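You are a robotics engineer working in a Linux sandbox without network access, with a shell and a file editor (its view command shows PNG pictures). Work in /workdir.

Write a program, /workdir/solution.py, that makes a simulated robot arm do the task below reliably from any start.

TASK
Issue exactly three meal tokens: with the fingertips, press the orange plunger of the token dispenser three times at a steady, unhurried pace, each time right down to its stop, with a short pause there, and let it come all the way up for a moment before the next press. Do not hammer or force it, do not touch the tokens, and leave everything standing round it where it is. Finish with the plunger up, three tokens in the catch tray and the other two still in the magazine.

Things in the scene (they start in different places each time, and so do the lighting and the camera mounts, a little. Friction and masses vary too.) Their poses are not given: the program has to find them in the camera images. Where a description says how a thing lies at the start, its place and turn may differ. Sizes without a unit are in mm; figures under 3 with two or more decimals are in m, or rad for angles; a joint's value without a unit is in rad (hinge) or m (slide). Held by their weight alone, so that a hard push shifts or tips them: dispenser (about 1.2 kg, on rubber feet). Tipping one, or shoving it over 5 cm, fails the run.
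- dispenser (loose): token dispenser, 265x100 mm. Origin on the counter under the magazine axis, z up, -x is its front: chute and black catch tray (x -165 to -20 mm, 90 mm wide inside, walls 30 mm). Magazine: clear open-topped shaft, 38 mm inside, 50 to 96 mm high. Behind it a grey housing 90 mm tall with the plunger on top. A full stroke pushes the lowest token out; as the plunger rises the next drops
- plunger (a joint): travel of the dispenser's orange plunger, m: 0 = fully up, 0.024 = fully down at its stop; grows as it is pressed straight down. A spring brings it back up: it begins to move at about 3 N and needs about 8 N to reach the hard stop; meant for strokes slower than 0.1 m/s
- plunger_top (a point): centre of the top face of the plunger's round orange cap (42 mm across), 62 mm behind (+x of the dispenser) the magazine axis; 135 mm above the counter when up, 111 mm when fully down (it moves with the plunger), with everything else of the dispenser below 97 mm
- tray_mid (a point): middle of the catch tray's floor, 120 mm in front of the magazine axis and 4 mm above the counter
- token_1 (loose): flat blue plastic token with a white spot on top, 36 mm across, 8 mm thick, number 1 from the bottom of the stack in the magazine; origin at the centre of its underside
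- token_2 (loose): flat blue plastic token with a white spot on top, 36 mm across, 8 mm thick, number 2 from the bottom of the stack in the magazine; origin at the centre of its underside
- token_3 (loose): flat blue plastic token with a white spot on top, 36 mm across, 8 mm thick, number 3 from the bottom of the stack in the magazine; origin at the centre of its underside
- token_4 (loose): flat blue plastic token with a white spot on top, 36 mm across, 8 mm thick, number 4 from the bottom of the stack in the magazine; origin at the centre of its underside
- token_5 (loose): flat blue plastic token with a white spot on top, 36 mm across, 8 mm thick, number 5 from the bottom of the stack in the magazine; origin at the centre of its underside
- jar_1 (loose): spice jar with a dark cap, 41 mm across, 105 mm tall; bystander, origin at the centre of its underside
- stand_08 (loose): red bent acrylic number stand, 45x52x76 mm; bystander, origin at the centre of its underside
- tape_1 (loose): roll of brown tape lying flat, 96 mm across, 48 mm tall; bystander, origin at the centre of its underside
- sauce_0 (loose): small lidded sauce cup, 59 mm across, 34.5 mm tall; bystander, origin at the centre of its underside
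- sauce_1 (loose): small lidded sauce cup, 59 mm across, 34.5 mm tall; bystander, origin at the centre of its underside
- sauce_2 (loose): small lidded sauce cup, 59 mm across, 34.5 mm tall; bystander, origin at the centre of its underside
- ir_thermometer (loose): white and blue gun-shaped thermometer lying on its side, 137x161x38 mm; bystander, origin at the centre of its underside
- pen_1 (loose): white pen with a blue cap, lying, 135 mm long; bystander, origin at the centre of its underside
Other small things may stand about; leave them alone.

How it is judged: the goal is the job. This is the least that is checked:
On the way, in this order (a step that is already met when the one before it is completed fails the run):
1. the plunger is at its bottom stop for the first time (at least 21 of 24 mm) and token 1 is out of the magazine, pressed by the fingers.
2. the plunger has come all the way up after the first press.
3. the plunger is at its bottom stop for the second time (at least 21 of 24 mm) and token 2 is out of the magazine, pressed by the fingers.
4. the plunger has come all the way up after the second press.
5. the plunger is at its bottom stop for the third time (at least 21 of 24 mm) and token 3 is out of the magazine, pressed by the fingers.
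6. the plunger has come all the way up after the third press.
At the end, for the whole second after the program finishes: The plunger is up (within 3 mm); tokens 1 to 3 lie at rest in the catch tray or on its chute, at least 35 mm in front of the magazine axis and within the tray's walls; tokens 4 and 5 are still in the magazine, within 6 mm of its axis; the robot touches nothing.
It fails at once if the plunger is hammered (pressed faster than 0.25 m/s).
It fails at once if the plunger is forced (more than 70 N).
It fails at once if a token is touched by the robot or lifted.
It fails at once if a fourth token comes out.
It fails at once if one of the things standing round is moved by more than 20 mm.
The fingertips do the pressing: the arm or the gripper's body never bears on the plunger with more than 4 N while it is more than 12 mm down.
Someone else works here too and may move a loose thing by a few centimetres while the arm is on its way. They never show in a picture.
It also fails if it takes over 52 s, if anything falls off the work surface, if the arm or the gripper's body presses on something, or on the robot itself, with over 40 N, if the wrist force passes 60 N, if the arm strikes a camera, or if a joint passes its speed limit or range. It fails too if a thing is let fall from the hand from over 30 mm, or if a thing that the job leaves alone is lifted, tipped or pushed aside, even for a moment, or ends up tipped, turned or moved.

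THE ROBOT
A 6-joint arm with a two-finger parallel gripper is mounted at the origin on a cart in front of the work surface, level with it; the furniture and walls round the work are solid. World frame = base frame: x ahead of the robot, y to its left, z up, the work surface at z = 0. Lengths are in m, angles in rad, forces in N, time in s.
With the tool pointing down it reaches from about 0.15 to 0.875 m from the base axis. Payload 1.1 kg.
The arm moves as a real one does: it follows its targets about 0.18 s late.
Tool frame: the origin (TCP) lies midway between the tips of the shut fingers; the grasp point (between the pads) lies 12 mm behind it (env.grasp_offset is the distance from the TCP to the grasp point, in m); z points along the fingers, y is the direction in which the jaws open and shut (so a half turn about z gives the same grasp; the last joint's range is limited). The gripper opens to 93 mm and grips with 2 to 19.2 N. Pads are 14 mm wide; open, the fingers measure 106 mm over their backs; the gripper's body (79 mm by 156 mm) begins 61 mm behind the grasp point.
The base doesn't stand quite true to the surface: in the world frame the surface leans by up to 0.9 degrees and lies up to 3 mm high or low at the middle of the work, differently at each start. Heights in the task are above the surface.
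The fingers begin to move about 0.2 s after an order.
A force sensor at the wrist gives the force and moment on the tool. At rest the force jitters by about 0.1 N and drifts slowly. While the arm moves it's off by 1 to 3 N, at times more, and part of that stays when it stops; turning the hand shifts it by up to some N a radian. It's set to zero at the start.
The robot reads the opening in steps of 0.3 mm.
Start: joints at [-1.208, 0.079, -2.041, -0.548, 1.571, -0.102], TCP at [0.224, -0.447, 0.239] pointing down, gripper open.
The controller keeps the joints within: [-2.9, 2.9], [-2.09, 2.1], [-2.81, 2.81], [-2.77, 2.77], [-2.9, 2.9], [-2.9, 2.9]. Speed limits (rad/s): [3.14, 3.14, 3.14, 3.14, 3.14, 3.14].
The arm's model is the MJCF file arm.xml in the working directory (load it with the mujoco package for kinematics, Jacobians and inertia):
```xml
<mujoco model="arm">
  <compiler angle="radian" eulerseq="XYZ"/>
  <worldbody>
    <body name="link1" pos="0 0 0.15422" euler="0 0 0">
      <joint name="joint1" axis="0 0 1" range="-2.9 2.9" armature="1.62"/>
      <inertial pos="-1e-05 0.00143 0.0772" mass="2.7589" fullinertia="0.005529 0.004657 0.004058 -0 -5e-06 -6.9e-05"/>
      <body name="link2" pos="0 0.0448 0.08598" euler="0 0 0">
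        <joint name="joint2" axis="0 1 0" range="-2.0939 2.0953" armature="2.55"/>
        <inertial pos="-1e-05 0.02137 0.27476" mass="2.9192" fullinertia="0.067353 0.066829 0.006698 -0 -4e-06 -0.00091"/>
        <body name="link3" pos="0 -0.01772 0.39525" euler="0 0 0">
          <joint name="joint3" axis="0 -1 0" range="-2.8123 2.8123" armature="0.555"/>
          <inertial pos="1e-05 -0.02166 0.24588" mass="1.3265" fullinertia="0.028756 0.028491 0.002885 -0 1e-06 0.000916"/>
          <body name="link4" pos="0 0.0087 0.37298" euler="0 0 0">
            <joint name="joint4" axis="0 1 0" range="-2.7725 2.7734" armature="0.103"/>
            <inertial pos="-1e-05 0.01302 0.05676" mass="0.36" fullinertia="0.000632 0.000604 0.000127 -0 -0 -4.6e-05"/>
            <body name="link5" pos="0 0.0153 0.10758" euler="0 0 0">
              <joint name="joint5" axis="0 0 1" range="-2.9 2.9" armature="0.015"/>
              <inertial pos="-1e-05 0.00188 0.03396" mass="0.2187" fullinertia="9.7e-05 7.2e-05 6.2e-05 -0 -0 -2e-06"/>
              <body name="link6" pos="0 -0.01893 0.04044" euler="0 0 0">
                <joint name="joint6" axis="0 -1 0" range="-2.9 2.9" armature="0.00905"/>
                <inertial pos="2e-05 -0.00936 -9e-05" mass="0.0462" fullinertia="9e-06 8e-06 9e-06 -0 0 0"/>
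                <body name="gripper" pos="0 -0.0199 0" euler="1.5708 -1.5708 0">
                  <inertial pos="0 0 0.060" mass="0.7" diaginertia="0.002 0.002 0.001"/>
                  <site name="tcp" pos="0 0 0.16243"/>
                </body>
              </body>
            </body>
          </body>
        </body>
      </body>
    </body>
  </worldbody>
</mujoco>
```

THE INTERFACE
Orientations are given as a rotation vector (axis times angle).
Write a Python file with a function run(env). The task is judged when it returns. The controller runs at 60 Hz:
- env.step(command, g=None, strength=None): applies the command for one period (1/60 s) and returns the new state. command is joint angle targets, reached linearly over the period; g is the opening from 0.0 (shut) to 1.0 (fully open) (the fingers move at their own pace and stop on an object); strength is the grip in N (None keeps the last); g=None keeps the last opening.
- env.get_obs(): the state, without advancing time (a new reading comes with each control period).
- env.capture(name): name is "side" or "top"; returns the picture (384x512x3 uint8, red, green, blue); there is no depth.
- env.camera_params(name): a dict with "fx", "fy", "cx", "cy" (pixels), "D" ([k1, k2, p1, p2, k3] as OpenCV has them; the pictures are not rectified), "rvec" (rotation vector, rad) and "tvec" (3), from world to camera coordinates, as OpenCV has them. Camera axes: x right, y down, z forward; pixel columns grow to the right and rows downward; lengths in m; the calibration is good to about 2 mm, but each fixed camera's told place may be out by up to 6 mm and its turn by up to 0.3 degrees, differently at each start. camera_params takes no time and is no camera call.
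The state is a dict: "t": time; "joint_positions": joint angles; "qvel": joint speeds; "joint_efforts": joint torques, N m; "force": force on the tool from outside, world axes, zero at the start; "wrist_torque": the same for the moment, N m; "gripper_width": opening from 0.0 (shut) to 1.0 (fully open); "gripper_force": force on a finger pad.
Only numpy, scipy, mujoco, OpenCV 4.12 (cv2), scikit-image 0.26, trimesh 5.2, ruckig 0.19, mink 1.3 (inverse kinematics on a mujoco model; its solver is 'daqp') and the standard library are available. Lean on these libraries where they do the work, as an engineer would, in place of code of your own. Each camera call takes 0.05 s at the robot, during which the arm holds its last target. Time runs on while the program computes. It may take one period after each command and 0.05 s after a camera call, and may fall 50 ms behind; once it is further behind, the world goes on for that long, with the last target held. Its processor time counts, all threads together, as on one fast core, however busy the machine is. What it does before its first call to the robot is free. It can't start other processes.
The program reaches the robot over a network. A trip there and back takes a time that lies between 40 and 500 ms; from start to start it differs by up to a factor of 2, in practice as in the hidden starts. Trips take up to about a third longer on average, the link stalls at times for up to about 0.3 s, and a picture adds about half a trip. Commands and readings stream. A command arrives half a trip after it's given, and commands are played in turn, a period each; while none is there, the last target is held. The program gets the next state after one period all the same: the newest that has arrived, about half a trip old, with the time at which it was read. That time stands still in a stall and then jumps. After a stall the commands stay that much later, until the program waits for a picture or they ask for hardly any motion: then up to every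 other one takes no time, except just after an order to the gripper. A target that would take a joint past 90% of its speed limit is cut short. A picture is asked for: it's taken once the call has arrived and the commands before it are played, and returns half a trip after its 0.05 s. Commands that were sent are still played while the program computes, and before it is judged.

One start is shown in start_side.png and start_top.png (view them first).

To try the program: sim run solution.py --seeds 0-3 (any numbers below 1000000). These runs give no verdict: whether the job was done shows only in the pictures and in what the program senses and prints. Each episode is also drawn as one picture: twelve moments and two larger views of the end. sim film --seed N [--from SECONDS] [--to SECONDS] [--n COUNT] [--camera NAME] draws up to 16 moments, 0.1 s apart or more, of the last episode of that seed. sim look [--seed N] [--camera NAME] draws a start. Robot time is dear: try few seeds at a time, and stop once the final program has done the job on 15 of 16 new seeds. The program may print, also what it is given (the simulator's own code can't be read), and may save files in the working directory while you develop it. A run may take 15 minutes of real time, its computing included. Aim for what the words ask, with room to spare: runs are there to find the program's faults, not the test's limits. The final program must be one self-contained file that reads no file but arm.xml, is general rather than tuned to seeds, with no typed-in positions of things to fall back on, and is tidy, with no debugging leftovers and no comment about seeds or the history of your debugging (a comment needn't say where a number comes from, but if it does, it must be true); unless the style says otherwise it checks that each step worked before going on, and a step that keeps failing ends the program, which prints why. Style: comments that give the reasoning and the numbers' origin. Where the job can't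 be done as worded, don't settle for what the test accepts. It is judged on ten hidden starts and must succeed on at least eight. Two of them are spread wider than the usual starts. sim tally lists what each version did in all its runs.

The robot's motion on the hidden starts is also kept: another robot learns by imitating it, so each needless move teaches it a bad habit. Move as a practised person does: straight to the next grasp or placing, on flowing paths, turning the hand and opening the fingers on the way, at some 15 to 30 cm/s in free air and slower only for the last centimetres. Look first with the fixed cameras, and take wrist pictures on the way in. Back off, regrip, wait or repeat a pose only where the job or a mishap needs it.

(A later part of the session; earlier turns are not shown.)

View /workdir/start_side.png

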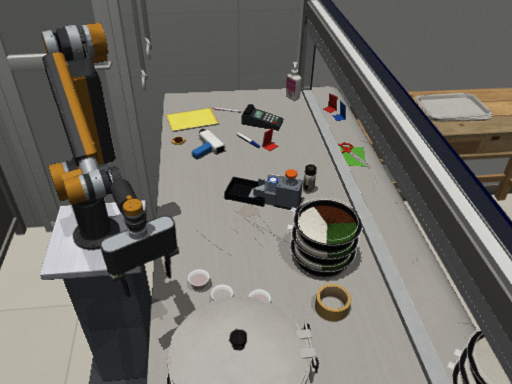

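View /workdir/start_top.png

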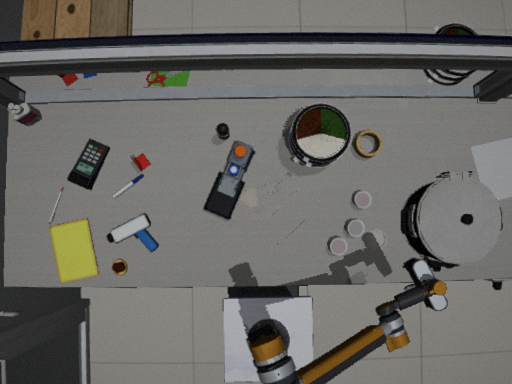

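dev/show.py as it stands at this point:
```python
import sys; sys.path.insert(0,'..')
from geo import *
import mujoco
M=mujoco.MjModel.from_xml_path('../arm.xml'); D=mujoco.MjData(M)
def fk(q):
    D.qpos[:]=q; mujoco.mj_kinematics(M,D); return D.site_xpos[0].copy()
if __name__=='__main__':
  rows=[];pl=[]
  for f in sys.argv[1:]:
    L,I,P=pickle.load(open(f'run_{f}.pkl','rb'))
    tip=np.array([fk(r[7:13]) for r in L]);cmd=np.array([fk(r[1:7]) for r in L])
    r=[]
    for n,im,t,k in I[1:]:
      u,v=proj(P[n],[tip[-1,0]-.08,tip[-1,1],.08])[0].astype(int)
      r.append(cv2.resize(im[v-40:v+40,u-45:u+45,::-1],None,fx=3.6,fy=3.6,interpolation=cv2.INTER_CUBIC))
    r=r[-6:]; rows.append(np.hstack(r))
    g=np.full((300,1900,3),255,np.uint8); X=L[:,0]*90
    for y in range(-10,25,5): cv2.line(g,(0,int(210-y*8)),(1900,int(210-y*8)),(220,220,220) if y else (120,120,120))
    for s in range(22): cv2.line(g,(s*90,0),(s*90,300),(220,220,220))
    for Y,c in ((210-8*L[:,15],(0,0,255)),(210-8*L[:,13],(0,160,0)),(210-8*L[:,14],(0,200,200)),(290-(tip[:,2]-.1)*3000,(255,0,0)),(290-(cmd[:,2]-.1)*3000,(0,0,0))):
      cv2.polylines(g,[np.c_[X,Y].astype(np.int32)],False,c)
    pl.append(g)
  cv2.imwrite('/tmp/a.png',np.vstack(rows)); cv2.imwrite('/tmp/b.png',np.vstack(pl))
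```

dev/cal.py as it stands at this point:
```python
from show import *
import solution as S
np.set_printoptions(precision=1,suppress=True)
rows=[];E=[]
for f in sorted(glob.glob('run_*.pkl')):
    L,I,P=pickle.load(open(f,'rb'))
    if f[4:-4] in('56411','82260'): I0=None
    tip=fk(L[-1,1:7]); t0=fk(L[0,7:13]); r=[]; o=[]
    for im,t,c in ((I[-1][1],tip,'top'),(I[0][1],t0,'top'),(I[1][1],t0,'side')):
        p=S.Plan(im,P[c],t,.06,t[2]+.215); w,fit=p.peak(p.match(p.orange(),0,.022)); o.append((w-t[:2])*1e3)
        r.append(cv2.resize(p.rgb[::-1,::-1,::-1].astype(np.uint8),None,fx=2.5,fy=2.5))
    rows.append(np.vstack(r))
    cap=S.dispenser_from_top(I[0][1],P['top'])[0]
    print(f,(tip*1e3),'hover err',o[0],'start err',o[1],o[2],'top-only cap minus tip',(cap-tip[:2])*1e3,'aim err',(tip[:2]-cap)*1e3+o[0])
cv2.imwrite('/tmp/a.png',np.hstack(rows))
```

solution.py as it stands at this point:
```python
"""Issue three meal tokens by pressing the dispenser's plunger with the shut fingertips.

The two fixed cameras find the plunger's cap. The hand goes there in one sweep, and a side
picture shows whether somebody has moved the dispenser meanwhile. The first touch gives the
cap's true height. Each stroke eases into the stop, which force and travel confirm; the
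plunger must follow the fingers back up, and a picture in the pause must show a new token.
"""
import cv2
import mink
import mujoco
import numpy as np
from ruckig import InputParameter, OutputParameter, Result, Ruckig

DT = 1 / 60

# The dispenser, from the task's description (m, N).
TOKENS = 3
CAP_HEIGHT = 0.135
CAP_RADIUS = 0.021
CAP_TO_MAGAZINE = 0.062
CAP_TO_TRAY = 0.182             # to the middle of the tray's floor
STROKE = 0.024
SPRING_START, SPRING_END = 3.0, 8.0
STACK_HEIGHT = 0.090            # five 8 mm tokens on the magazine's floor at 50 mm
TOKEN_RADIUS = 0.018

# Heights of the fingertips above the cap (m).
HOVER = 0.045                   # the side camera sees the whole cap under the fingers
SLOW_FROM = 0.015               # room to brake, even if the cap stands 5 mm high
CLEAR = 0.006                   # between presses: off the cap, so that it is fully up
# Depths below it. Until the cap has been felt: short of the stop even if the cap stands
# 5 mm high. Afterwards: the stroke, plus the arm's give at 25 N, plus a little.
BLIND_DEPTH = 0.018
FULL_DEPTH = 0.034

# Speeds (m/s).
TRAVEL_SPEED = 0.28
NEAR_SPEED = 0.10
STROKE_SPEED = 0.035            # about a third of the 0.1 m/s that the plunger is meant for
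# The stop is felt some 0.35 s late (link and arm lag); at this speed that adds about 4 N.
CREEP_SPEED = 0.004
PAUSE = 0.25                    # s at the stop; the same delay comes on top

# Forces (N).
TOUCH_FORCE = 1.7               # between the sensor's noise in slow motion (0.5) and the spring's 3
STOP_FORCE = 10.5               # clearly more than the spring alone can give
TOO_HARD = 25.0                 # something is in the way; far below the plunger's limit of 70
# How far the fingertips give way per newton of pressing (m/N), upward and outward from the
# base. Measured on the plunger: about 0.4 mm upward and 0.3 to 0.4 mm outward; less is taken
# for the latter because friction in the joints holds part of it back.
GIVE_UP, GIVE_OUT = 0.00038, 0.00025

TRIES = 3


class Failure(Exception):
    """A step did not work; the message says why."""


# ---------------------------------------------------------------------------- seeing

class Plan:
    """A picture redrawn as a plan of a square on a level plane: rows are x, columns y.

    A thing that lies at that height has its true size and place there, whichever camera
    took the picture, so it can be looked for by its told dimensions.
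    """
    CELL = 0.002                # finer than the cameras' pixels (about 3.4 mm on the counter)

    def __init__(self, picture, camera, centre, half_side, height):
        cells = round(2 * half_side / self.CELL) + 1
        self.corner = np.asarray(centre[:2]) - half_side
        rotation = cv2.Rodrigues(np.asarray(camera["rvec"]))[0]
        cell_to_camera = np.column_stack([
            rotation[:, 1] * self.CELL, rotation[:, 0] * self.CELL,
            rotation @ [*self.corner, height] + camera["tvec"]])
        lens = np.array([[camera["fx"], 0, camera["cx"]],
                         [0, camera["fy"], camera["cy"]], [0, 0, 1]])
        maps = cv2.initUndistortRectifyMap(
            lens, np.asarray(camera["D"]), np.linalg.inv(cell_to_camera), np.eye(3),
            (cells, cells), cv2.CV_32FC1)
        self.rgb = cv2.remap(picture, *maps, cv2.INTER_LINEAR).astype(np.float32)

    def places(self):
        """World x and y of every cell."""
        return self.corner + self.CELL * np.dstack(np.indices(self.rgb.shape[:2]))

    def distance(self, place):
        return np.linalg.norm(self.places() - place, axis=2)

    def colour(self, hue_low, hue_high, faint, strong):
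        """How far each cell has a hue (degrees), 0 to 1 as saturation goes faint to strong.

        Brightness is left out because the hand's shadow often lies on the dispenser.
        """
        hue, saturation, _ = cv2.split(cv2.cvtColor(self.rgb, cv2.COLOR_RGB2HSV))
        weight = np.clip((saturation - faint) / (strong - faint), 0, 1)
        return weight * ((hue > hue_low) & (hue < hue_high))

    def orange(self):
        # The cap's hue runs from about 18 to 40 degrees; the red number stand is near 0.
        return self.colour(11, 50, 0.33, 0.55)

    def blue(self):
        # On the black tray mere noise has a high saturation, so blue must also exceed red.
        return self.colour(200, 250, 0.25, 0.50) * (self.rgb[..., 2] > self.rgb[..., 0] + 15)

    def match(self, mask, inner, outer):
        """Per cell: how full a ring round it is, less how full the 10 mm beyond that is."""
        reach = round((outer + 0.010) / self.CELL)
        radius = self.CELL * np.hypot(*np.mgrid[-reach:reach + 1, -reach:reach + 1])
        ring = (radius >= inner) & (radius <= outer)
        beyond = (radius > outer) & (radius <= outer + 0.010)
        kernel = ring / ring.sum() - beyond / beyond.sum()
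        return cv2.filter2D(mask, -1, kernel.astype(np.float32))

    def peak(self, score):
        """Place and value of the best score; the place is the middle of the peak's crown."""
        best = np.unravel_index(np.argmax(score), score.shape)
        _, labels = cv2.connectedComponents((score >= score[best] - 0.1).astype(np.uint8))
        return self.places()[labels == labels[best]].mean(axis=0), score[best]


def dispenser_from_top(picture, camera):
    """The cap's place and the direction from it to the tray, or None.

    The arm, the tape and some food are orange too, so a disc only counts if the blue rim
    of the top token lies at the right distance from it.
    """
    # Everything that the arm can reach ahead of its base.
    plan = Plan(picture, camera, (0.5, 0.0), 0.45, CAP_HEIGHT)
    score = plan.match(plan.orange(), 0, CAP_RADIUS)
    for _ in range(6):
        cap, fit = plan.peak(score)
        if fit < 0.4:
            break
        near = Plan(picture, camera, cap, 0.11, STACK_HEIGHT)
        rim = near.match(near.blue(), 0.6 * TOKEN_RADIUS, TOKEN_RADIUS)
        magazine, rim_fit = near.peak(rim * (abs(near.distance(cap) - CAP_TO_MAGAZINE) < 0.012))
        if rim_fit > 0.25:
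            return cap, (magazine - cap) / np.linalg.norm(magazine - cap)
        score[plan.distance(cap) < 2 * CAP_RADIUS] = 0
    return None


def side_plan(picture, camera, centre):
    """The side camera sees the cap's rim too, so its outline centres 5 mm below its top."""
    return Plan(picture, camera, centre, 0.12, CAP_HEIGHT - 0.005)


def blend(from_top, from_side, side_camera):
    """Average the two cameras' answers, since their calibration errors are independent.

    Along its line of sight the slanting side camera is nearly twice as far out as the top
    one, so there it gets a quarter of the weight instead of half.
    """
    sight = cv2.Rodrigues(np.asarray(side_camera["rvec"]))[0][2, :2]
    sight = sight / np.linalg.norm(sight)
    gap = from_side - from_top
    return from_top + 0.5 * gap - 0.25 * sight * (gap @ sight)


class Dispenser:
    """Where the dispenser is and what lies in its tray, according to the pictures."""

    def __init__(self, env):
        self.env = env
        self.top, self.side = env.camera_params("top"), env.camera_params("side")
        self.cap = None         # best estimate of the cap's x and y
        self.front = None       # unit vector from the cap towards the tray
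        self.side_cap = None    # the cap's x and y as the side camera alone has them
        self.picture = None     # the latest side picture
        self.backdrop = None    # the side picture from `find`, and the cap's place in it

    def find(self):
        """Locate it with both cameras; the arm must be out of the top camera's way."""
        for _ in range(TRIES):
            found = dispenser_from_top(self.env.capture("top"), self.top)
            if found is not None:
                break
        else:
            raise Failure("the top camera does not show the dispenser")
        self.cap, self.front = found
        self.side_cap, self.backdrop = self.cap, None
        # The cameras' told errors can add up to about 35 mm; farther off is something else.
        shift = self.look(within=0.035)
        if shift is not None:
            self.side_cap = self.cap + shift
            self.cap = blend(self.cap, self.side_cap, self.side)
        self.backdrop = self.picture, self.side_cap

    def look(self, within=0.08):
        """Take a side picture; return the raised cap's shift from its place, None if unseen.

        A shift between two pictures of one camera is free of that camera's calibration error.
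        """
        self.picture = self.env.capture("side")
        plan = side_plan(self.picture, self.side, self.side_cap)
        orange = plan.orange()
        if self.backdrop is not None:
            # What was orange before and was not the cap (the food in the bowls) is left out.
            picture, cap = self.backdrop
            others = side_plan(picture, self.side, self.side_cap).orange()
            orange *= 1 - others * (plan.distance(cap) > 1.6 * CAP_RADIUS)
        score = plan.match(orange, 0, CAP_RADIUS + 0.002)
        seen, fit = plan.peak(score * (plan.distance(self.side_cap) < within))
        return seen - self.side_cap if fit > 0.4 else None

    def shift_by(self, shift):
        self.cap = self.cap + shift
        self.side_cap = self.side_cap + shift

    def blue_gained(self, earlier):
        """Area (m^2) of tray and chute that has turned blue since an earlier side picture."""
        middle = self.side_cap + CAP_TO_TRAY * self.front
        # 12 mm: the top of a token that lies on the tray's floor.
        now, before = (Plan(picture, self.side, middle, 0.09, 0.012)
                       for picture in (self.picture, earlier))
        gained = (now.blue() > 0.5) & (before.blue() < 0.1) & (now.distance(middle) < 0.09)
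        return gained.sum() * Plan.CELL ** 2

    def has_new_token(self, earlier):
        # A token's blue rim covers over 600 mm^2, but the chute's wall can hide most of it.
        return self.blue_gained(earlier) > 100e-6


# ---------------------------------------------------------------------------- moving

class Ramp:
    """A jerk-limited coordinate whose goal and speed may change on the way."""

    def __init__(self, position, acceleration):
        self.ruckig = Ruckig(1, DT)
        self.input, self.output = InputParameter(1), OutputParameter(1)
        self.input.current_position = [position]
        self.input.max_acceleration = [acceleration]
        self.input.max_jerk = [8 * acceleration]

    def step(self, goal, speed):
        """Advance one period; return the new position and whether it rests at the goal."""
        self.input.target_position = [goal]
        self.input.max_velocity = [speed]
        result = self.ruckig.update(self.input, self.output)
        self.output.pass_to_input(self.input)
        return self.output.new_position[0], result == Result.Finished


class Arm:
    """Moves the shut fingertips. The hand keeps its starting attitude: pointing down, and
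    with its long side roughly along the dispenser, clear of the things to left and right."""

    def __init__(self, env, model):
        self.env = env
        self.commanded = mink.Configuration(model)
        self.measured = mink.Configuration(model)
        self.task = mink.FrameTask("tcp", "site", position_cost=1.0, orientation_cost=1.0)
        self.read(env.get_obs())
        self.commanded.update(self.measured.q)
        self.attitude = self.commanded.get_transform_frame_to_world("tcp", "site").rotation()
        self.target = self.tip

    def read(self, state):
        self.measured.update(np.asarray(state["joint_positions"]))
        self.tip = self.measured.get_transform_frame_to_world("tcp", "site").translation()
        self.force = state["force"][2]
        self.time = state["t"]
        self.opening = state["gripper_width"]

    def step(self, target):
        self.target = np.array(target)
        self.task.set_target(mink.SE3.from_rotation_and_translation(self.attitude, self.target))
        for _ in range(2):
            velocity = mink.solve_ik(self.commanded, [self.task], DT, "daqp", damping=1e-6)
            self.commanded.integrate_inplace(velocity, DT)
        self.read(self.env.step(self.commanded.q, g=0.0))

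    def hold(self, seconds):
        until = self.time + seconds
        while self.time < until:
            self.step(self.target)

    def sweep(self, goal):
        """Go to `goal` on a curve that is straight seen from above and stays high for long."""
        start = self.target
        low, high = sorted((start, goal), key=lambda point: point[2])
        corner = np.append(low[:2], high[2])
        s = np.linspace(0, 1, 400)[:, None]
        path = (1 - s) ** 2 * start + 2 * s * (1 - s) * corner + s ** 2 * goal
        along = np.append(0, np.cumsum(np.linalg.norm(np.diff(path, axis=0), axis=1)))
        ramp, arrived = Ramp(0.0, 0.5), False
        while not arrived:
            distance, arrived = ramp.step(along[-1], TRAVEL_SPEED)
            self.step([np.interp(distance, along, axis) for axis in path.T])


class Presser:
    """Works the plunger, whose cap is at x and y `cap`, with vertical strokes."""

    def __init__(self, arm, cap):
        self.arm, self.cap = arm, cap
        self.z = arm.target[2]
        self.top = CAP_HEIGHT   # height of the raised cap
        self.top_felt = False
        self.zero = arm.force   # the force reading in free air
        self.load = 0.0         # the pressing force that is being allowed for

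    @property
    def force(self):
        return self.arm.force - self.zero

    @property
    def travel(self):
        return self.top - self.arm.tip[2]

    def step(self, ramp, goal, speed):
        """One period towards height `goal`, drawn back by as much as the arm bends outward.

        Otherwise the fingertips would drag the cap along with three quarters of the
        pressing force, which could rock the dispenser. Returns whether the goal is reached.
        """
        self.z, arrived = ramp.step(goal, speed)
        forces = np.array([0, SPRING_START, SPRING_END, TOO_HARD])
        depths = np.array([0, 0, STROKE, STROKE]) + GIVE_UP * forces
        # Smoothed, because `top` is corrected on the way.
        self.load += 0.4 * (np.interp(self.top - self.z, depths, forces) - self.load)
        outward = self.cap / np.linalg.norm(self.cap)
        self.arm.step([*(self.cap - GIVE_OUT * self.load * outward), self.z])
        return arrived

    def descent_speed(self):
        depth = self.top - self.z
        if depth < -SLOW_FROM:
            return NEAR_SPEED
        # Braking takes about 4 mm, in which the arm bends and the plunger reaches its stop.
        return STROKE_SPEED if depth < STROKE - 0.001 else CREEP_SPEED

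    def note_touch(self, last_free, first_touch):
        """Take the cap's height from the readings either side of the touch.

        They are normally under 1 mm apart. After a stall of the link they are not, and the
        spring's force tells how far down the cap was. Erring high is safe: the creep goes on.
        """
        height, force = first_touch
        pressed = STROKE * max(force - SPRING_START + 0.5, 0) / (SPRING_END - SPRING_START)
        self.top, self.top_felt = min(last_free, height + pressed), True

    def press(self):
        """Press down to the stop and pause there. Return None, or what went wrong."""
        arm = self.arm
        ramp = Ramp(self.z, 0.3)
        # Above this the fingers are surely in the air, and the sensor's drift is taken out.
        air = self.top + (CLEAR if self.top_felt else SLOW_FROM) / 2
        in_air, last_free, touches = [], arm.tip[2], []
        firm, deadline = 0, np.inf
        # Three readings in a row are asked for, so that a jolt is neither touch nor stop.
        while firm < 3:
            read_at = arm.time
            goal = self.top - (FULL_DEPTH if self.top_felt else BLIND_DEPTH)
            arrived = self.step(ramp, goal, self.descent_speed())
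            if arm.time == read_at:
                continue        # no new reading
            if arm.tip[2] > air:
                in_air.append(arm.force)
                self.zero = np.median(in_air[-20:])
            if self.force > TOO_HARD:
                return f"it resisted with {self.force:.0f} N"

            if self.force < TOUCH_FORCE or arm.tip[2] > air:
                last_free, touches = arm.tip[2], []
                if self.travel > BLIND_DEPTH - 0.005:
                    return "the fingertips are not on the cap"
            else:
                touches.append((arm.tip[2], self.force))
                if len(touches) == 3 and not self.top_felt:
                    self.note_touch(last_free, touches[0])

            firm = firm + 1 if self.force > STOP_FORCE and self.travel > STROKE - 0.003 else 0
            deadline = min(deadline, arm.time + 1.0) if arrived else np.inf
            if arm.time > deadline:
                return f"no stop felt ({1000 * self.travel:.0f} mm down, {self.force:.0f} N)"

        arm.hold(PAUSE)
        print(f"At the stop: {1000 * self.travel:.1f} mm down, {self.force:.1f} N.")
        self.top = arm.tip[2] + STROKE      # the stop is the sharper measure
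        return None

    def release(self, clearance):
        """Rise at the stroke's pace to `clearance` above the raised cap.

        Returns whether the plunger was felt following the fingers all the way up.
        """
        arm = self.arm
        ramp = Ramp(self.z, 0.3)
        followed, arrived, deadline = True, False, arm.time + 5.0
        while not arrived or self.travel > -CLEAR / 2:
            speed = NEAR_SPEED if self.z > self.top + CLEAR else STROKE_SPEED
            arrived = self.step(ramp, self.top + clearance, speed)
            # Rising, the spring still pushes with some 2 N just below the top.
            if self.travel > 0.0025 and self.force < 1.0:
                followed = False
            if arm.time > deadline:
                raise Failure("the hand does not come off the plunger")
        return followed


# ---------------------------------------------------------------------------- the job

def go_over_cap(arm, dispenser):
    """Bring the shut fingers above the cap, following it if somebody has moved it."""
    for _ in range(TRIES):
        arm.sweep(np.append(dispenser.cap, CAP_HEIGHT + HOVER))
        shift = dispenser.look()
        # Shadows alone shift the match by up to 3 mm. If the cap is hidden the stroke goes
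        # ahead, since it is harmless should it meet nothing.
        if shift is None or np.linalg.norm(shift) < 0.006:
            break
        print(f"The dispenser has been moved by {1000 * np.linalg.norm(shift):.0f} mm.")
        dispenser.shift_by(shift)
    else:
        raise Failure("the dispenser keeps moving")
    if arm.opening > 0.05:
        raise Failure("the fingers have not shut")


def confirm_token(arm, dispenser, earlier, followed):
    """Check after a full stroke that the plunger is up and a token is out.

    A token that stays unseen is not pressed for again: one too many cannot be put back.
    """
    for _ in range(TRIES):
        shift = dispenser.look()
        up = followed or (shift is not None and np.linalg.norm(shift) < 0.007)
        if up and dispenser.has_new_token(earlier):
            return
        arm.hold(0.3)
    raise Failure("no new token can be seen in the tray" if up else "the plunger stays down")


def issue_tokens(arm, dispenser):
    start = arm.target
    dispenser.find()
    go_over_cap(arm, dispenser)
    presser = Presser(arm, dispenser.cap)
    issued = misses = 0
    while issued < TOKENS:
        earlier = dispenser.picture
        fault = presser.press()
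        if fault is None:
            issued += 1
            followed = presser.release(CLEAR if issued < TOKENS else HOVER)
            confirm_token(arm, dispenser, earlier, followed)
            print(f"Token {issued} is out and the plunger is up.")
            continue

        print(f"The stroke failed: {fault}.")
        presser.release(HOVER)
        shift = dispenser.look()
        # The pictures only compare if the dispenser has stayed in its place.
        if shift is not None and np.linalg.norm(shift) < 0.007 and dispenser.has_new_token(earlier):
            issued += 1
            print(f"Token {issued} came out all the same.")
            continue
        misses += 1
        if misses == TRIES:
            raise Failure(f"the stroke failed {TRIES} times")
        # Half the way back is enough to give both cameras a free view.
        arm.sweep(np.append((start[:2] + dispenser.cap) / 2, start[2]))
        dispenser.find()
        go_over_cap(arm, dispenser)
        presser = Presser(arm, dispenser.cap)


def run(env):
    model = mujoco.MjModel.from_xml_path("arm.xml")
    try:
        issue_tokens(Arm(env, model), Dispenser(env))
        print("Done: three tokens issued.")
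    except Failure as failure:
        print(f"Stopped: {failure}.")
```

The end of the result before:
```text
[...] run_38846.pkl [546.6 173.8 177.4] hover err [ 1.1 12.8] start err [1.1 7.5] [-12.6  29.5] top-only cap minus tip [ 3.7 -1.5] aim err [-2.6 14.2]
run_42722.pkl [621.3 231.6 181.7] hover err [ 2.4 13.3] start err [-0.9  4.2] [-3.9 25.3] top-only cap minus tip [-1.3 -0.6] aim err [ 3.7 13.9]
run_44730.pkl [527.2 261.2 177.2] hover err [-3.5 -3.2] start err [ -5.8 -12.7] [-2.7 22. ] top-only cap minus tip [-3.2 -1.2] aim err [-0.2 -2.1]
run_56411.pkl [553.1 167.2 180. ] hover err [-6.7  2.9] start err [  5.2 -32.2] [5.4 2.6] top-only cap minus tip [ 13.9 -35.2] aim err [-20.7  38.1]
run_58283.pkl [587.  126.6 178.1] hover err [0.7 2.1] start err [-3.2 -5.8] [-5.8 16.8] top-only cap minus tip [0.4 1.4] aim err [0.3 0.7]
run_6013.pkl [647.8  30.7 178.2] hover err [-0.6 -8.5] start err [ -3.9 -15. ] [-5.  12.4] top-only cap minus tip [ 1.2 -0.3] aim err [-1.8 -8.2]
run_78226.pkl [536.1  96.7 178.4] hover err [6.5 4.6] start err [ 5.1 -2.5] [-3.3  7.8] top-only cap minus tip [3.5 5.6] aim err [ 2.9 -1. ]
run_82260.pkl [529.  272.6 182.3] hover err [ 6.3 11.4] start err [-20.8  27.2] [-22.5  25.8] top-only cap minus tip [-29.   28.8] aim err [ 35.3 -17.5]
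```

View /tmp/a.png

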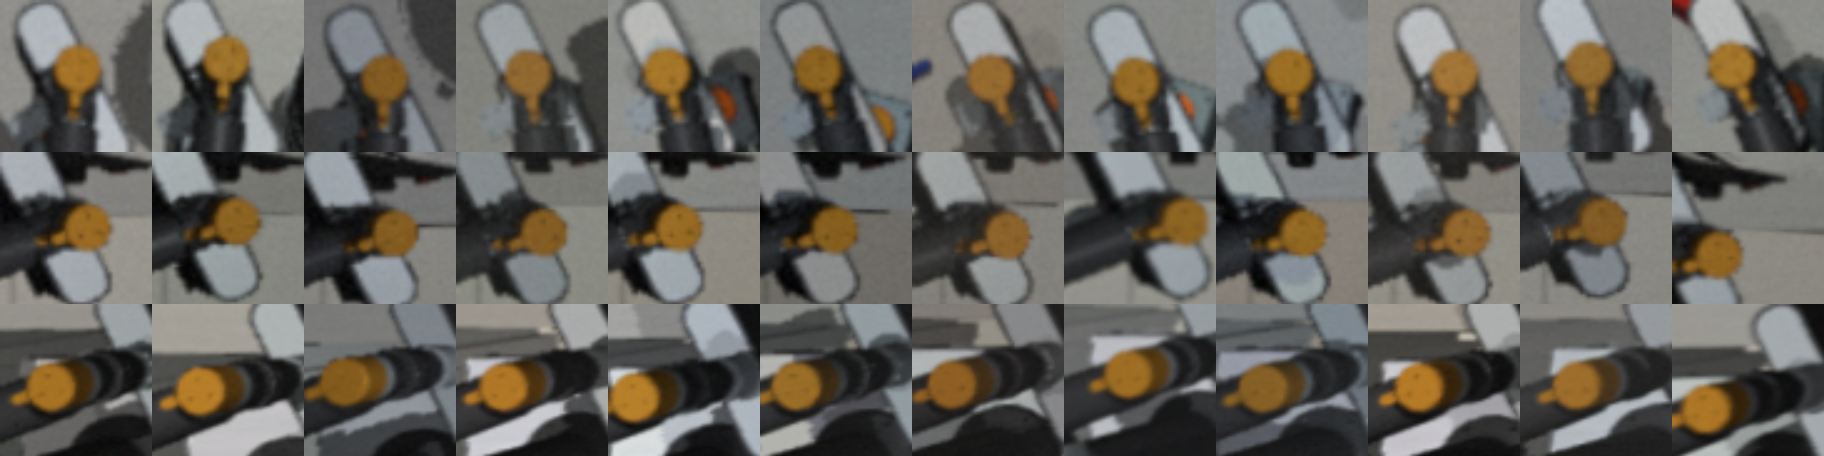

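```bash
cd /workdir/dev; cat > cal2.py <<'E'
from show import *
import solution as S
np.set_printoptions(precision=1,suppress=True)
for h in (.222,.226,.229,.232):
  E=[];F=[]
  for f in sorted(glob.glob('run_*.pkl')):
    if f[4:-4] in('56411','82260'): continue
    L,I,P=pickle.load(open(f,'rb'))
    tip=fk(L[-1,1:7]); t0=fk(L[0,7:13]); o=[]
    for im,t in ((I[-1][1],tip),(I[0][1],t0)):
        p=S.Plan(im,P['top'],t,.06,t[2]+h); w,fit=p.peak(p.match(p.orange(),0,.018)); o.append((w-t[:2])*1e3);F.append(fit)
    E.append(o[0]-o[1])
  print(h,np.mean(E,0),np.std(E,0),min(F))
E
python cal2.py; cd ..; python - <<'E'
s=open('solution.py').read()
def rep(a,b):
    global s
    assert s.count(a)==1,a
    s=s.replace(a,b)
def between(a,b,new):
    global s
    i=s.index(a); j=s.index(b,i) if b else len(s)
    s=s[:i]+new+s[j:]
between('def blend','class Dispenser','''def top_camera_error(picture, camera, tip):
    """How far the top camera misplaces things in x and y, judged by the disc on the wrist.

    The told calibration alone can be 15 mm out, which is most of the cap's radius.
    """
    plan = Plan(picture, camera, tip, 0.06, tip[2] + WRIST_DISC_HEIGHT)
    seen, fit = plan.peak(plan.match(plan.orange(), 0, WRIST_DISC_RADIUS))
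    if fit < 0.5:
        print("The wrist cannot be seen; going by the told calibration.")
        return np.zeros(2)
    # The cap is about a quarter farther from the camera than the wrist. That enlarges the
    # part of the error that is a turn, but not the part that is a shift.
    return 1.12 * (seen - tip[:2])


''')
rep('''# Heights of the fingertips above''','''# The orange disc on top of the wrist, on the tool's axis (m; measured in top pictures).
WRIST_DISC_HEIGHT = 0.229       # above the fingertips
WRIST_DISC_RADIUS = 0.018

# Heights of the fingertips above''')
rep('''The two fixed cameras find the plunger's cap. The hand goes there in one sweep, and a side
picture shows whether somebody has moved the dispenser meanwhile. The first touch gives the
cap's true height. Each stroke eases into the stop, which force and travel confirm; the
plunger must follow the fingers back up, and a picture in the pause must show a new token.
''','''The top camera, corrected against the robot's own wrist, finds the plunger's cap. The hand
goes there in one sweep, and a side picture shows whether somebody has moved the dispenser
meanwhile. The first touch gives the cap's true height. Each stroke eases into the stop,
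which force and travel confirm; the plunger must follow the fingers back up, and a picture
in the pause must show a new token.
''')
rep("        self.cap = None  ","        self.top_error = None\n        self.cap = None  ")
between('    def find(self)','        self.backdrop = self.picture','''    def find(self, tip):
        """Locate it in both cameras' pictures; the arm, at `tip`, must be out of their way."""
        for _ in range(TRIES):
            picture = self.env.capture("top")
            found = dispenser_from_top(picture, self.top)
            if found is not None:
                break
        else:
            raise Failure("the top camera does not show the dispenser")
        if self.top_error is None:      # the first time, while the arm stands quite still
            self.top_error = top_camera_error(picture, self.top, tip)
        self.cap, self.front = found[0] - self.top_error, found[1]
        self.side_cap, self.backdrop = self.cap, None
        # The slanting side camera's error stays under 35 mm; farther off is something else.
        shift = self.look(within=0.035)
        if shift is not None:
            self.side_cap = self.cap + shift
''')
s=s.replace("dispenser.find()","dispenser.find(arm.tip)")
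rep("# Afterwards" if False else "# 5 mm high. Afterwards: the stroke, plus the arm's give at 25 N, plus a little.","# 5 mm high. Afterwards: the stroke plus the arm's give at 25 N.")
rep('''        # Shadows alone shift the match by up to 3 mm. If the cap is hidden the stroke goes
        # ahead, since it is harmless should it meet nothing.''','''        # Shadows alone shift the match by up to 3 mm. If the cap is hidden the stroke goes
        # ahead: should it miss the cap, it ends above the rest of the dispenser.''')
between("    def blue_gained","# ---------------------------------------------------------------------------- moving",'''    def has_new_token(self, earlier):
        """Whether part of the tray or chute has turned blue since an earlier side picture."""
        middle = self.side_cap + CAP_TO_TRAY * self.front
        # 12 mm: the top of a token that lies on the tray's floor.
        now, before = (Plan(picture, self.side, middle, 0.09, 0.012)
                       for picture in (self.picture, earlier))
        gained = (now.blue() > 0.5) & (before.blue() < 0.1) & (now.distance(middle) < 0.09)
        # A token's blue rim covers over 600 mm^2, but the chute's wall can hide most of it.
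        return gained.sum() * Plan.CELL ** 2 > 100e-6


''')
open('solution.py','w').write(s)
E
cat solution.py dev/tail.py > dev/rec.py; sim run dev/rec.py --seeds 103; cd dev; python show.py 38846; python cal.py | grep 38846;  python show.py 38846; cat ../solution.py
```

View /tmp/a.png

```text
0.222 [1.3 5.1] [1.3 1.5] 0.7591199
0.226 [0.4 3.6] [1.5 1.3] 0.77050245
0.229 [-0.6  2.4] [1.3 1.5] 0.76486474
0.232 [-1.6  0.7] [1.2 1.2] 0.7639431
seed 103: ran (17.12 s)
  peaks (forces smoothed over 0.04 s; joint_speed as a share of its limit): {'wrist_N': 18.63, 'joint_speed': 0.22}
  printed:
    At the stop: 24.0 mm down, 15.1 N.
    Token 1 is out and the plunger is up.
    At the stop: 24.0 mm down, 14.0 N.
    Token 2 is out and the plunger is up.
    At the stop: 24.0 mm down, 13.8 N.
    Token 3 is out and the plunger is up.
    Done: three tokens issued.
    dev/run_38846.pkl
seed 103 drawn, picture: /workdir/pics/film_23_103.png
1 run
run_38846.pkl [547.  159.2 177.5] hover err [ 1.6 12.6] start err [1.1 7.5] [-12.6  29.5] top-only cap minus tip [ 3.4 13.1] aim err [-1.7 -0.5]
"""Issue three meal tokens by pressing the dispenser's plunger with the shut fingertips.

The top camera, corrected against the robot's own wrist, finds the plunger's cap. The hand
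goes there in one sweep, and a side picture shows whether somebody has moved the dispenser
meanwhile. The first touch gives the cap's true height. Each stroke eases into the stop,
which force and travel confirm; the plunger must follow the fingers back up, and a picture
in the pause must show a new token.
"""
import cv2
import mink
import mujoco
import numpy as np
from ruckig import InputParameter, OutputParameter, Result, Ruckig

DT = 1 / 60

# The dispenser, from the task's description (m, N).
TOKENS = 3
CAP_HEIGHT = 0.135
CAP_RADIUS = 0.021
CAP_TO_MAGAZINE = 0.062
CAP_TO_TRAY = 0.182             # to the middle of the tray's floor
STROKE = 0.024
SPRING_START, SPRING_END = 3.0, 8.0
STACK_HEIGHT = 0.090            # five 8 mm tokens on the magazine's floor at 50 mm
TOKEN_RADIUS = 0.018

# The orange disc on top of the wrist, on the tool's axis (m; measured in top pictures).
WRIST_DISC_HEIGHT = 0.229       # above the fingertips
WRIST_DISC_RADIUS = 0.018

# Heights of the fingertips above the cap (m).
HOVER = 0.045                   # the side camera sees the whole cap under the fingers
SLOW_FROM = 0.015               # room to brake, even if the cap stands 5 mm high
CLEAR = 0.006                   # between presses: off the cap, so that it is fully up
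# Depths below it. Until the cap has been felt: short of the stop even if the cap stands
# 5 mm high. Afterwards: the stroke plus the arm's give at 25 N.
BLIND_DEPTH = 0.018
FULL_DEPTH = 0.034

# Speeds (m/s).
TRAVEL_SPEED = 0.28
NEAR_SPEED = 0.10
STROKE_SPEED = 0.035            # about a third of the 0.1 m/s that the plunger is meant for
# The stop is felt some 0.35 s late (link and arm lag); at this speed that adds about 4 N.
CREEP_SPEED = 0.004
PAUSE = 0.25                    # s at the stop; the same delay comes on top

# Forces (N).
TOUCH_FORCE = 1.7               # between the sensor's noise in slow motion (0.5) and the spring's 3
STOP_FORCE = 10.5               # clearly more than the spring alone can give
TOO_HARD = 25.0                 # something is in the way; far below the plunger's limit of 70
# How far the fingertips give way per newton of pressing (m/N), upward and outward from the
# base. Measured on the plunger: about 0.4 mm upward and 0.3 to 0.4 mm outward; less is taken
# for the latter because friction in the joints holds part of it back.
GIVE_UP, GIVE_OUT = 0.00038, 0.00025

TRIES = 3


class Failure(Exception):
    """A step did not work; the message says why."""


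# ---------------------------------------------------------------------------- seeing

class Plan:
    """A picture redrawn as a plan of a square on a level plane: rows are x, columns y.

    A thing that lies at that height has its true size and place there, whichever camera
    took the picture, so it can be looked for by its told dimensions.
    """
    CELL = 0.002                # finer than the cameras' pixels (about 3.4 mm on the counter)

    def __init__(self, picture, camera, centre, half_side, height):
        cells = round(2 * half_side / self.CELL) + 1
        self.corner = np.asarray(centre[:2]) - half_side
        rotation = cv2.Rodrigues(np.asarray(camera["rvec"]))[0]
        cell_to_camera = np.column_stack([
            rotation[:, 1] * self.CELL, rotation[:, 0] * self.CELL,
            rotation @ [*self.corner, height] + camera["tvec"]])
        lens = np.array([[camera["fx"], 0, camera["cx"]],
                         [0, camera["fy"], camera["cy"]], [0, 0, 1]])
        maps = cv2.initUndistortRectifyMap(
            lens, np.asarray(camera["D"]), np.linalg.inv(cell_to_camera), np.eye(3),
            (cells, cells), cv2.CV_32FC1)
        self.rgb = cv2.remap(picture, *maps, cv2.INTER_LINEAR).astype(np.float32)

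    def places(self):
        """World x and y of every cell."""
        return self.corner + self.CELL * np.dstack(np.indices(self.rgb.shape[:2]))

    def distance(self, place):
        return np.linalg.norm(self.places() - place, axis=2)

    def colour(self, hue_low, hue_high, faint, strong):
        """How far each cell has a hue (degrees), 0 to 1 as saturation goes faint to strong.

        Brightness is left out because the hand's shadow often lies on the dispenser.
        """
        hue, saturation, _ = cv2.split(cv2.cvtColor(self.rgb, cv2.COLOR_RGB2HSV))
        weight = np.clip((saturation - faint) / (strong - faint), 0, 1)
        return weight * ((hue > hue_low) & (hue < hue_high))

    def orange(self):
        # The cap's hue runs from about 18 to 40 degrees; the red number stand is near 0.
        return self.colour(11, 50, 0.33, 0.55)

    def blue(self):
        # On the black tray mere noise has a high saturation, so blue must also exceed red.
        return self.colour(200, 250, 0.25, 0.50) * (self.rgb[..., 2] > self.rgb[..., 0] + 15)

    def match(self, mask, inner, outer):
        """Per cell: how full a ring round it is, less how full the 10 mm beyond that is."""
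        reach = round((outer + 0.010) / self.CELL)
        radius = self.CELL * np.hypot(*np.mgrid[-reach:reach + 1, -reach:reach + 1])
        ring = (radius >= inner) & (radius <= outer)
        beyond = (radius > outer) & (radius <= outer + 0.010)
        kernel = ring / ring.sum() - beyond / beyond.sum()
        return cv2.filter2D(mask, -1, kernel.astype(np.float32))

    def peak(self, score):
        """Place and value of the best score; the place is the middle of the peak's crown."""
        best = np.unravel_index(np.argmax(score), score.shape)
        _, labels = cv2.connectedComponents((score >= score[best] - 0.1).astype(np.uint8))
        return self.places()[labels == labels[best]].mean(axis=0), score[best]


def dispenser_from_top(picture, camera):
    """The cap's place and the direction from it to the tray, or None.

    The arm, the tape and some food are orange too, so a disc only counts if the blue rim
    of the top token lies at the right distance from it.
    """
    # Everything that the arm can reach ahead of its base.
    plan = Plan(picture, camera, (0.5, 0.0), 0.45, CAP_HEIGHT)
    score = plan.match(plan.orange(), 0, CAP_RADIUS)
    for _ in range(6):
        cap, fit = plan.peak(score)
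        if fit < 0.4:
            break
        near = Plan(picture, camera, cap, 0.11, STACK_HEIGHT)
        rim = near.match(near.blue(), 0.6 * TOKEN_RADIUS, TOKEN_RADIUS)
        magazine, rim_fit = near.peak(rim * (abs(near.distance(cap) - CAP_TO_MAGAZINE) < 0.012))
        if rim_fit > 0.25:
            return cap, (magazine - cap) / np.linalg.norm(magazine - cap)
        score[plan.distance(cap) < 2 * CAP_RADIUS] = 0
    return None


def side_plan(picture, camera, centre):
    """The side camera sees the cap's rim too, so its outline centres 5 mm below its top."""
    return Plan(picture, camera, centre, 0.12, CAP_HEIGHT - 0.005)


def top_camera_error(picture, camera, tip):
    """How far the top camera misplaces things in x and y, judged by the disc on the wrist.

    The told calibration alone can be 15 mm out, which is most of the cap's radius.
    """
    plan = Plan(picture, camera, tip, 0.06, tip[2] + WRIST_DISC_HEIGHT)
    seen, fit = plan.peak(plan.match(plan.orange(), 0, WRIST_DISC_RADIUS))
    if fit < 0.5:
        print("The wrist cannot be seen; going by the told calibration.")
        return np.zeros(2)
    # The cap is about a quarter farther from the camera than the wrist. That enlarges the
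    # part of the error that is a turn, but not the part that is a shift.
    return 1.12 * (seen - tip[:2])


class Dispenser:
    """Where the dispenser is and what lies in its tray, according to the pictures."""

    def __init__(self, env):
        self.env = env
        self.top, self.side = env.camera_params("top"), env.camera_params("side")
        self.top_error = None
        self.cap = None         # best estimate of the cap's x and y
        self.front = None       # unit vector from the cap towards the tray
        self.side_cap = None    # the cap's x and y as the side camera alone has them
        self.picture = None     # the latest side picture
        self.backdrop = None    # the side picture from `find`, and the cap's place in it

    def find(self, tip):
        """Locate it in both cameras' pictures; the arm, at `tip`, must be out of their way."""
        for _ in range(TRIES):
            picture = self.env.capture("top")
            found = dispenser_from_top(picture, self.top)
            if found is not None:
                break
        else:
            raise Failure("the top camera does not show the dispenser")
        if self.top_error is None:      # the first time, while the arm stands quite still
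            self.top_error = top_camera_error(picture, self.top, tip)
        self.cap, self.front = found[0] - self.top_error, found[1]
        self.side_cap, self.backdrop = self.cap, None
        # The slanting side camera's error stays under 35 mm; farther off is something else.
        shift = self.look(within=0.035)
        if shift is not None:
            self.side_cap = self.cap + shift
        self.backdrop = self.picture, self.side_cap

    def look(self, within=0.08):
        """Take a side picture; return the raised cap's shift from its place, None if unseen.

        A shift between two pictures of one camera is free of that camera's calibration error.
        """
        self.picture = self.env.capture("side")
        plan = side_plan(self.picture, self.side, self.side_cap)
        orange = plan.orange()
        if self.backdrop is not None:
            # What was orange before and was not the cap (the food in the bowls) is left out.
            picture, cap = self.backdrop
            others = side_plan(picture, self.side, self.side_cap).orange()
            orange *= 1 - others * (plan.distance(cap) > 1.6 * CAP_RADIUS)
        score = plan.match(orange, 0, CAP_RADIUS + 0.002)
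        seen, fit = plan.peak(score * (plan.distance(self.side_cap) < within))
        return seen - self.side_cap if fit > 0.4 else None

    def shift_by(self, shift):
        self.cap = self.cap + shift
        self.side_cap = self.side_cap + shift

    def has_new_token(self, earlier):
        """Whether part of the tray or chute has turned blue since an earlier side picture."""
        middle = self.side_cap + CAP_TO_TRAY * self.front
        # 12 mm: the top of a token that lies on the tray's floor.
        now, before = (Plan(picture, self.side, middle, 0.09, 0.012)
                       for picture in (self.picture, earlier))
        gained = (now.blue() > 0.5) & (before.blue() < 0.1) & (now.distance(middle) < 0.09)
        # A token's blue rim covers over 600 mm^2, but the chute's wall can hide most of it.
        return gained.sum() * Plan.CELL ** 2 > 100e-6


# ---------------------------------------------------------------------------- moving

class Ramp:
    """A jerk-limited coordinate whose goal and speed may change on the way."""

    def __init__(self, position, acceleration):
        self.ruckig = Ruckig(1, DT)
        self.input, self.output = InputParameter(1), OutputParameter(1)
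        self.input.current_position = [position]
        self.input.max_acceleration = [acceleration]
        self.input.max_jerk = [8 * acceleration]

    def step(self, goal, speed):
        """Advance one period; return the new position and whether it rests at the goal."""
        self.input.target_position = [goal]
        self.input.max_velocity = [speed]
        result = self.ruckig.update(self.input, self.output)
        self.output.pass_to_input(self.input)
        return self.output.new_position[0], result == Result.Finished


class Arm:
    """Moves the shut fingertips. The hand keeps its starting attitude: pointing down, and
    with its long side roughly along the dispenser, clear of the things to left and right."""

    def __init__(self, env, model):
        self.env = env
        self.commanded = mink.Configuration(model)
        self.measured = mink.Configuration(model)
        self.task = mink.FrameTask("tcp", "site", position_cost=1.0, orientation_cost=1.0)
        self.read(env.get_obs())
        self.commanded.update(self.measured.q)
        self.attitude = self.commanded.get_transform_frame_to_world("tcp", "site").rotation()
        self.target = self.tip

    def read(self, state):
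        self.measured.update(np.asarray(state["joint_positions"]))
        self.tip = self.measured.get_transform_frame_to_world("tcp", "site").translation()
        self.force = state["force"][2]
        self.time = state["t"]
        self.opening = state["gripper_width"]

    def step(self, target):
        self.target = np.array(target)
        self.task.set_target(mink.SE3.from_rotation_and_translation(self.attitude, self.target))
        for _ in range(2):
            velocity = mink.solve_ik(self.commanded, [self.task], DT, "daqp", damping=1e-6)
            self.commanded.integrate_inplace(velocity, DT)
        self.read(self.env.step(self.commanded.q, g=0.0))

    def hold(self, seconds):
        until = self.time + seconds
        while self.time < until:
            self.step(self.target)

    def sweep(self, goal):
        """Go to `goal` on a curve that is straight seen from above and stays high for long."""
        start = self.target
        low, high = sorted((start, goal), key=lambda point: point[2])
        corner = np.append(low[:2], high[2])
        s = np.linspace(0, 1, 400)[:, None]
        path = (1 - s) ** 2 * start + 2 * s * (1 - s) * corner + s ** 2 * goal
        along = np.append(0, np.cumsum(np.linalg.norm(np.diff(path, axis=0), axis=1)))
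        ramp, arrived = Ramp(0.0, 0.5), False
        while not arrived:
            distance, arrived = ramp.step(along[-1], TRAVEL_SPEED)
            self.step([np.interp(distance, along, axis) for axis in path.T])


class Presser:
    """Works the plunger, whose cap is at x and y `cap`, with vertical strokes."""

    def __init__(self, arm, cap):
        self.arm, self.cap = arm, cap
        self.z = arm.target[2]
        self.top = CAP_HEIGHT   # height of the raised cap
        self.top_felt = False
        self.zero = arm.force   # the force reading in free air
        self.load = 0.0         # the pressing force that is being allowed for

    @property
    def force(self):
        return self.arm.force - self.zero

    @property
    def travel(self):
        return self.top - self.arm.tip[2]

    def step(self, ramp, goal, speed):
        """One period towards height `goal`, drawn back by as much as the arm bends outward.

        Otherwise the fingertips would drag the cap along with three quarters of the
        pressing force, which could rock the dispenser. Returns whether the goal is reached.
        """
        self.z, arrived = ramp.step(goal, speed)
        forces = np.array([0, SPRING_START, SPRING_END, TOO_HARD])
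        depths = np.array([0, 0, STROKE, STROKE]) + GIVE_UP * forces
        # Smoothed, because `top` is corrected on the way.
        self.load += 0.4 * (np.interp(self.top - self.z, depths, forces) - self.load)
        outward = self.cap / np.linalg.norm(self.cap)
        self.arm.step([*(self.cap - GIVE_OUT * self.load * outward), self.z])
        return arrived

    def descent_speed(self):
        depth = self.top - self.z
        if depth < -SLOW_FROM:
            return NEAR_SPEED
        # Braking takes about 4 mm, in which the arm bends and the plunger reaches its stop.
        return STROKE_SPEED if depth < STROKE - 0.001 else CREEP_SPEED

    def note_touch(self, last_free, first_touch):
        """Take the cap's height from the readings either side of the touch.

        They are normally under 1 mm apart. After a stall of the link they are not, and the
        spring's force tells how far down the cap was. Erring high is safe: the creep goes on.
        """
        height, force = first_touch
        pressed = STROKE * max(force - SPRING_START + 0.5, 0) / (SPRING_END - SPRING_START)
        self.top, self.top_felt = min(last_free, height + pressed), True

    def press(self):
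        """Press down to the stop and pause there. Return None, or what went wrong."""
        arm = self.arm
        ramp = Ramp(self.z, 0.3)
        # Above this the fingers are surely in the air, and the sensor's drift is taken out.
        air = self.top + (CLEAR if self.top_felt else SLOW_FROM) / 2
        in_air, last_free, touches = [], arm.tip[2], []
        firm, deadline = 0, np.inf
        # Three readings in a row are asked for, so that a jolt is neither touch nor stop.
        while firm < 3:
            read_at = arm.time
            goal = self.top - (FULL_DEPTH if self.top_felt else BLIND_DEPTH)
            arrived = self.step(ramp, goal, self.descent_speed())
            if arm.time == read_at:
                continue        # no new reading
            if arm.tip[2] > air:
                in_air.append(arm.force)
                self.zero = np.median(in_air[-20:])
            if self.force > TOO_HARD:
                return f"it resisted with {self.force:.0f} N"

            if self.force < TOUCH_FORCE or arm.tip[2] > air:
                last_free, touches = arm.tip[2], []
                if self.travel > BLIND_DEPTH - 0.005:
                    return "the fingertips are not on the cap"
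            else:
                touches.append((arm.tip[2], self.force))
                if len(touches) == 3 and not self.top_felt:
                    self.note_touch(last_free, touches[0])

            firm = firm + 1 if self.force > STOP_FORCE and self.travel > STROKE - 0.003 else 0
            deadline = min(deadline, arm.time + 1.0) if arrived else np.inf
            if arm.time > deadline:
                return f"no stop felt ({1000 * self.travel:.0f} mm down, {self.force:.0f} N)"

        arm.hold(PAUSE)
        print(f"At the stop: {1000 * self.travel:.1f} mm down, {self.force:.1f} N.")
        self.top = arm.tip[2] + STROKE      # the stop is the sharper measure
        return None

    def release(self, clearance):
        """Rise at the stroke's pace to `clearance` above the raised cap.

        Returns whether the plunger was felt following the fingers all the way up.
        """
        arm = self.arm
        ramp = Ramp(self.z, 0.3)
        followed, arrived, deadline = True, False, arm.time + 5.0
        while not arrived or self.travel > -CLEAR / 2:
            speed = NEAR_SPEED if self.z > self.top + CLEAR else STROKE_SPEED
            arrived = self.step(ramp, self.top + clearance, speed)
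            # Rising, the spring still pushes with some 2 N just below the top.
            if self.travel > 0.0025 and self.force < 1.0:
                followed = False
            if arm.time > deadline:
                raise Failure("the hand does not come off the plunger")
        return followed


# ---------------------------------------------------------------------------- the job

def go_over_cap(arm, dispenser):
    """Bring the shut fingers above the cap, following it if somebody has moved it."""
    for _ in range(TRIES):
        arm.sweep(np.append(dispenser.cap, CAP_HEIGHT + HOVER))
        shift = dispenser.look()
        # Shadows alone shift the match by up to 3 mm. If the cap is hidden the stroke goes
        # ahead: should it miss the cap, it ends above the rest of the dispenser.
        if shift is None or np.linalg.norm(shift) < 0.006:
            break
        print(f"The dispenser has been moved by {1000 * np.linalg.norm(shift):.0f} mm.")
        dispenser.shift_by(shift)
    else:
        raise Failure("the dispenser keeps moving")
    if arm.opening > 0.05:
        raise Failure("the fingers have not shut")


def confirm_token(arm, dispenser, earlier, followed):
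    """Check after a full stroke that the plunger is up and a token is out.

    A token that stays unseen is not pressed for again: one too many cannot be put back.
    """
    for _ in range(TRIES):
        shift = dispenser.look()
        up = followed or (shift is not None and np.linalg.norm(shift) < 0.007)
        if up and dispenser.has_new_token(earlier):
            return
        arm.hold(0.3)
    raise Failure("no new token can be seen in the tray" if up else "the plunger stays down")


def issue_tokens(arm, dispenser):
    start = arm.target
    dispenser.find(arm.tip)
    go_over_cap(arm, dispenser)
    presser = Presser(arm, dispenser.cap)
    issued = misses = 0
    while issued < TOKENS:
        earlier = dispenser.picture
        fault = presser.press()
        if fault is None:
            issued += 1
            followed = presser.release(CLEAR if issued < TOKENS else HOVER)
            confirm_token(arm, dispenser, earlier, followed)
            print(f"Token {issued} is out and the plunger is up.")
            continue

        print(f"The stroke failed: {fault}.")
        presser.release(HOVER)
        shift = dispenser.look()
        # The pictures only compare if the dispenser has stayed in its place.
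        if shift is not None and np.linalg.norm(shift) < 0.007 and dispenser.has_new_token(earlier):
            issued += 1
            print(f"Token {issued} came out all the same.")
            continue
        misses += 1
        if misses == TRIES:
            raise Failure(f"the stroke failed {TRIES} times")
        # Half the way back is enough to give both cameras a free view.
        arm.sweep(np.append((start[:2] + dispenser.cap) / 2, start[2]))
        dispenser.find(arm.tip)
        go_over_cap(arm, dispenser)
        presser = Presser(arm, dispenser.cap)


def run(env):
    model = mujoco.MjModel.from_xml_path("arm.xml")
    try:
        issue_tokens(Arm(env, model), Dispenser(env))
        print("Done: three tokens issued.")
    except Failure as failure:
        print(f"Stopped: {failure}.")
```

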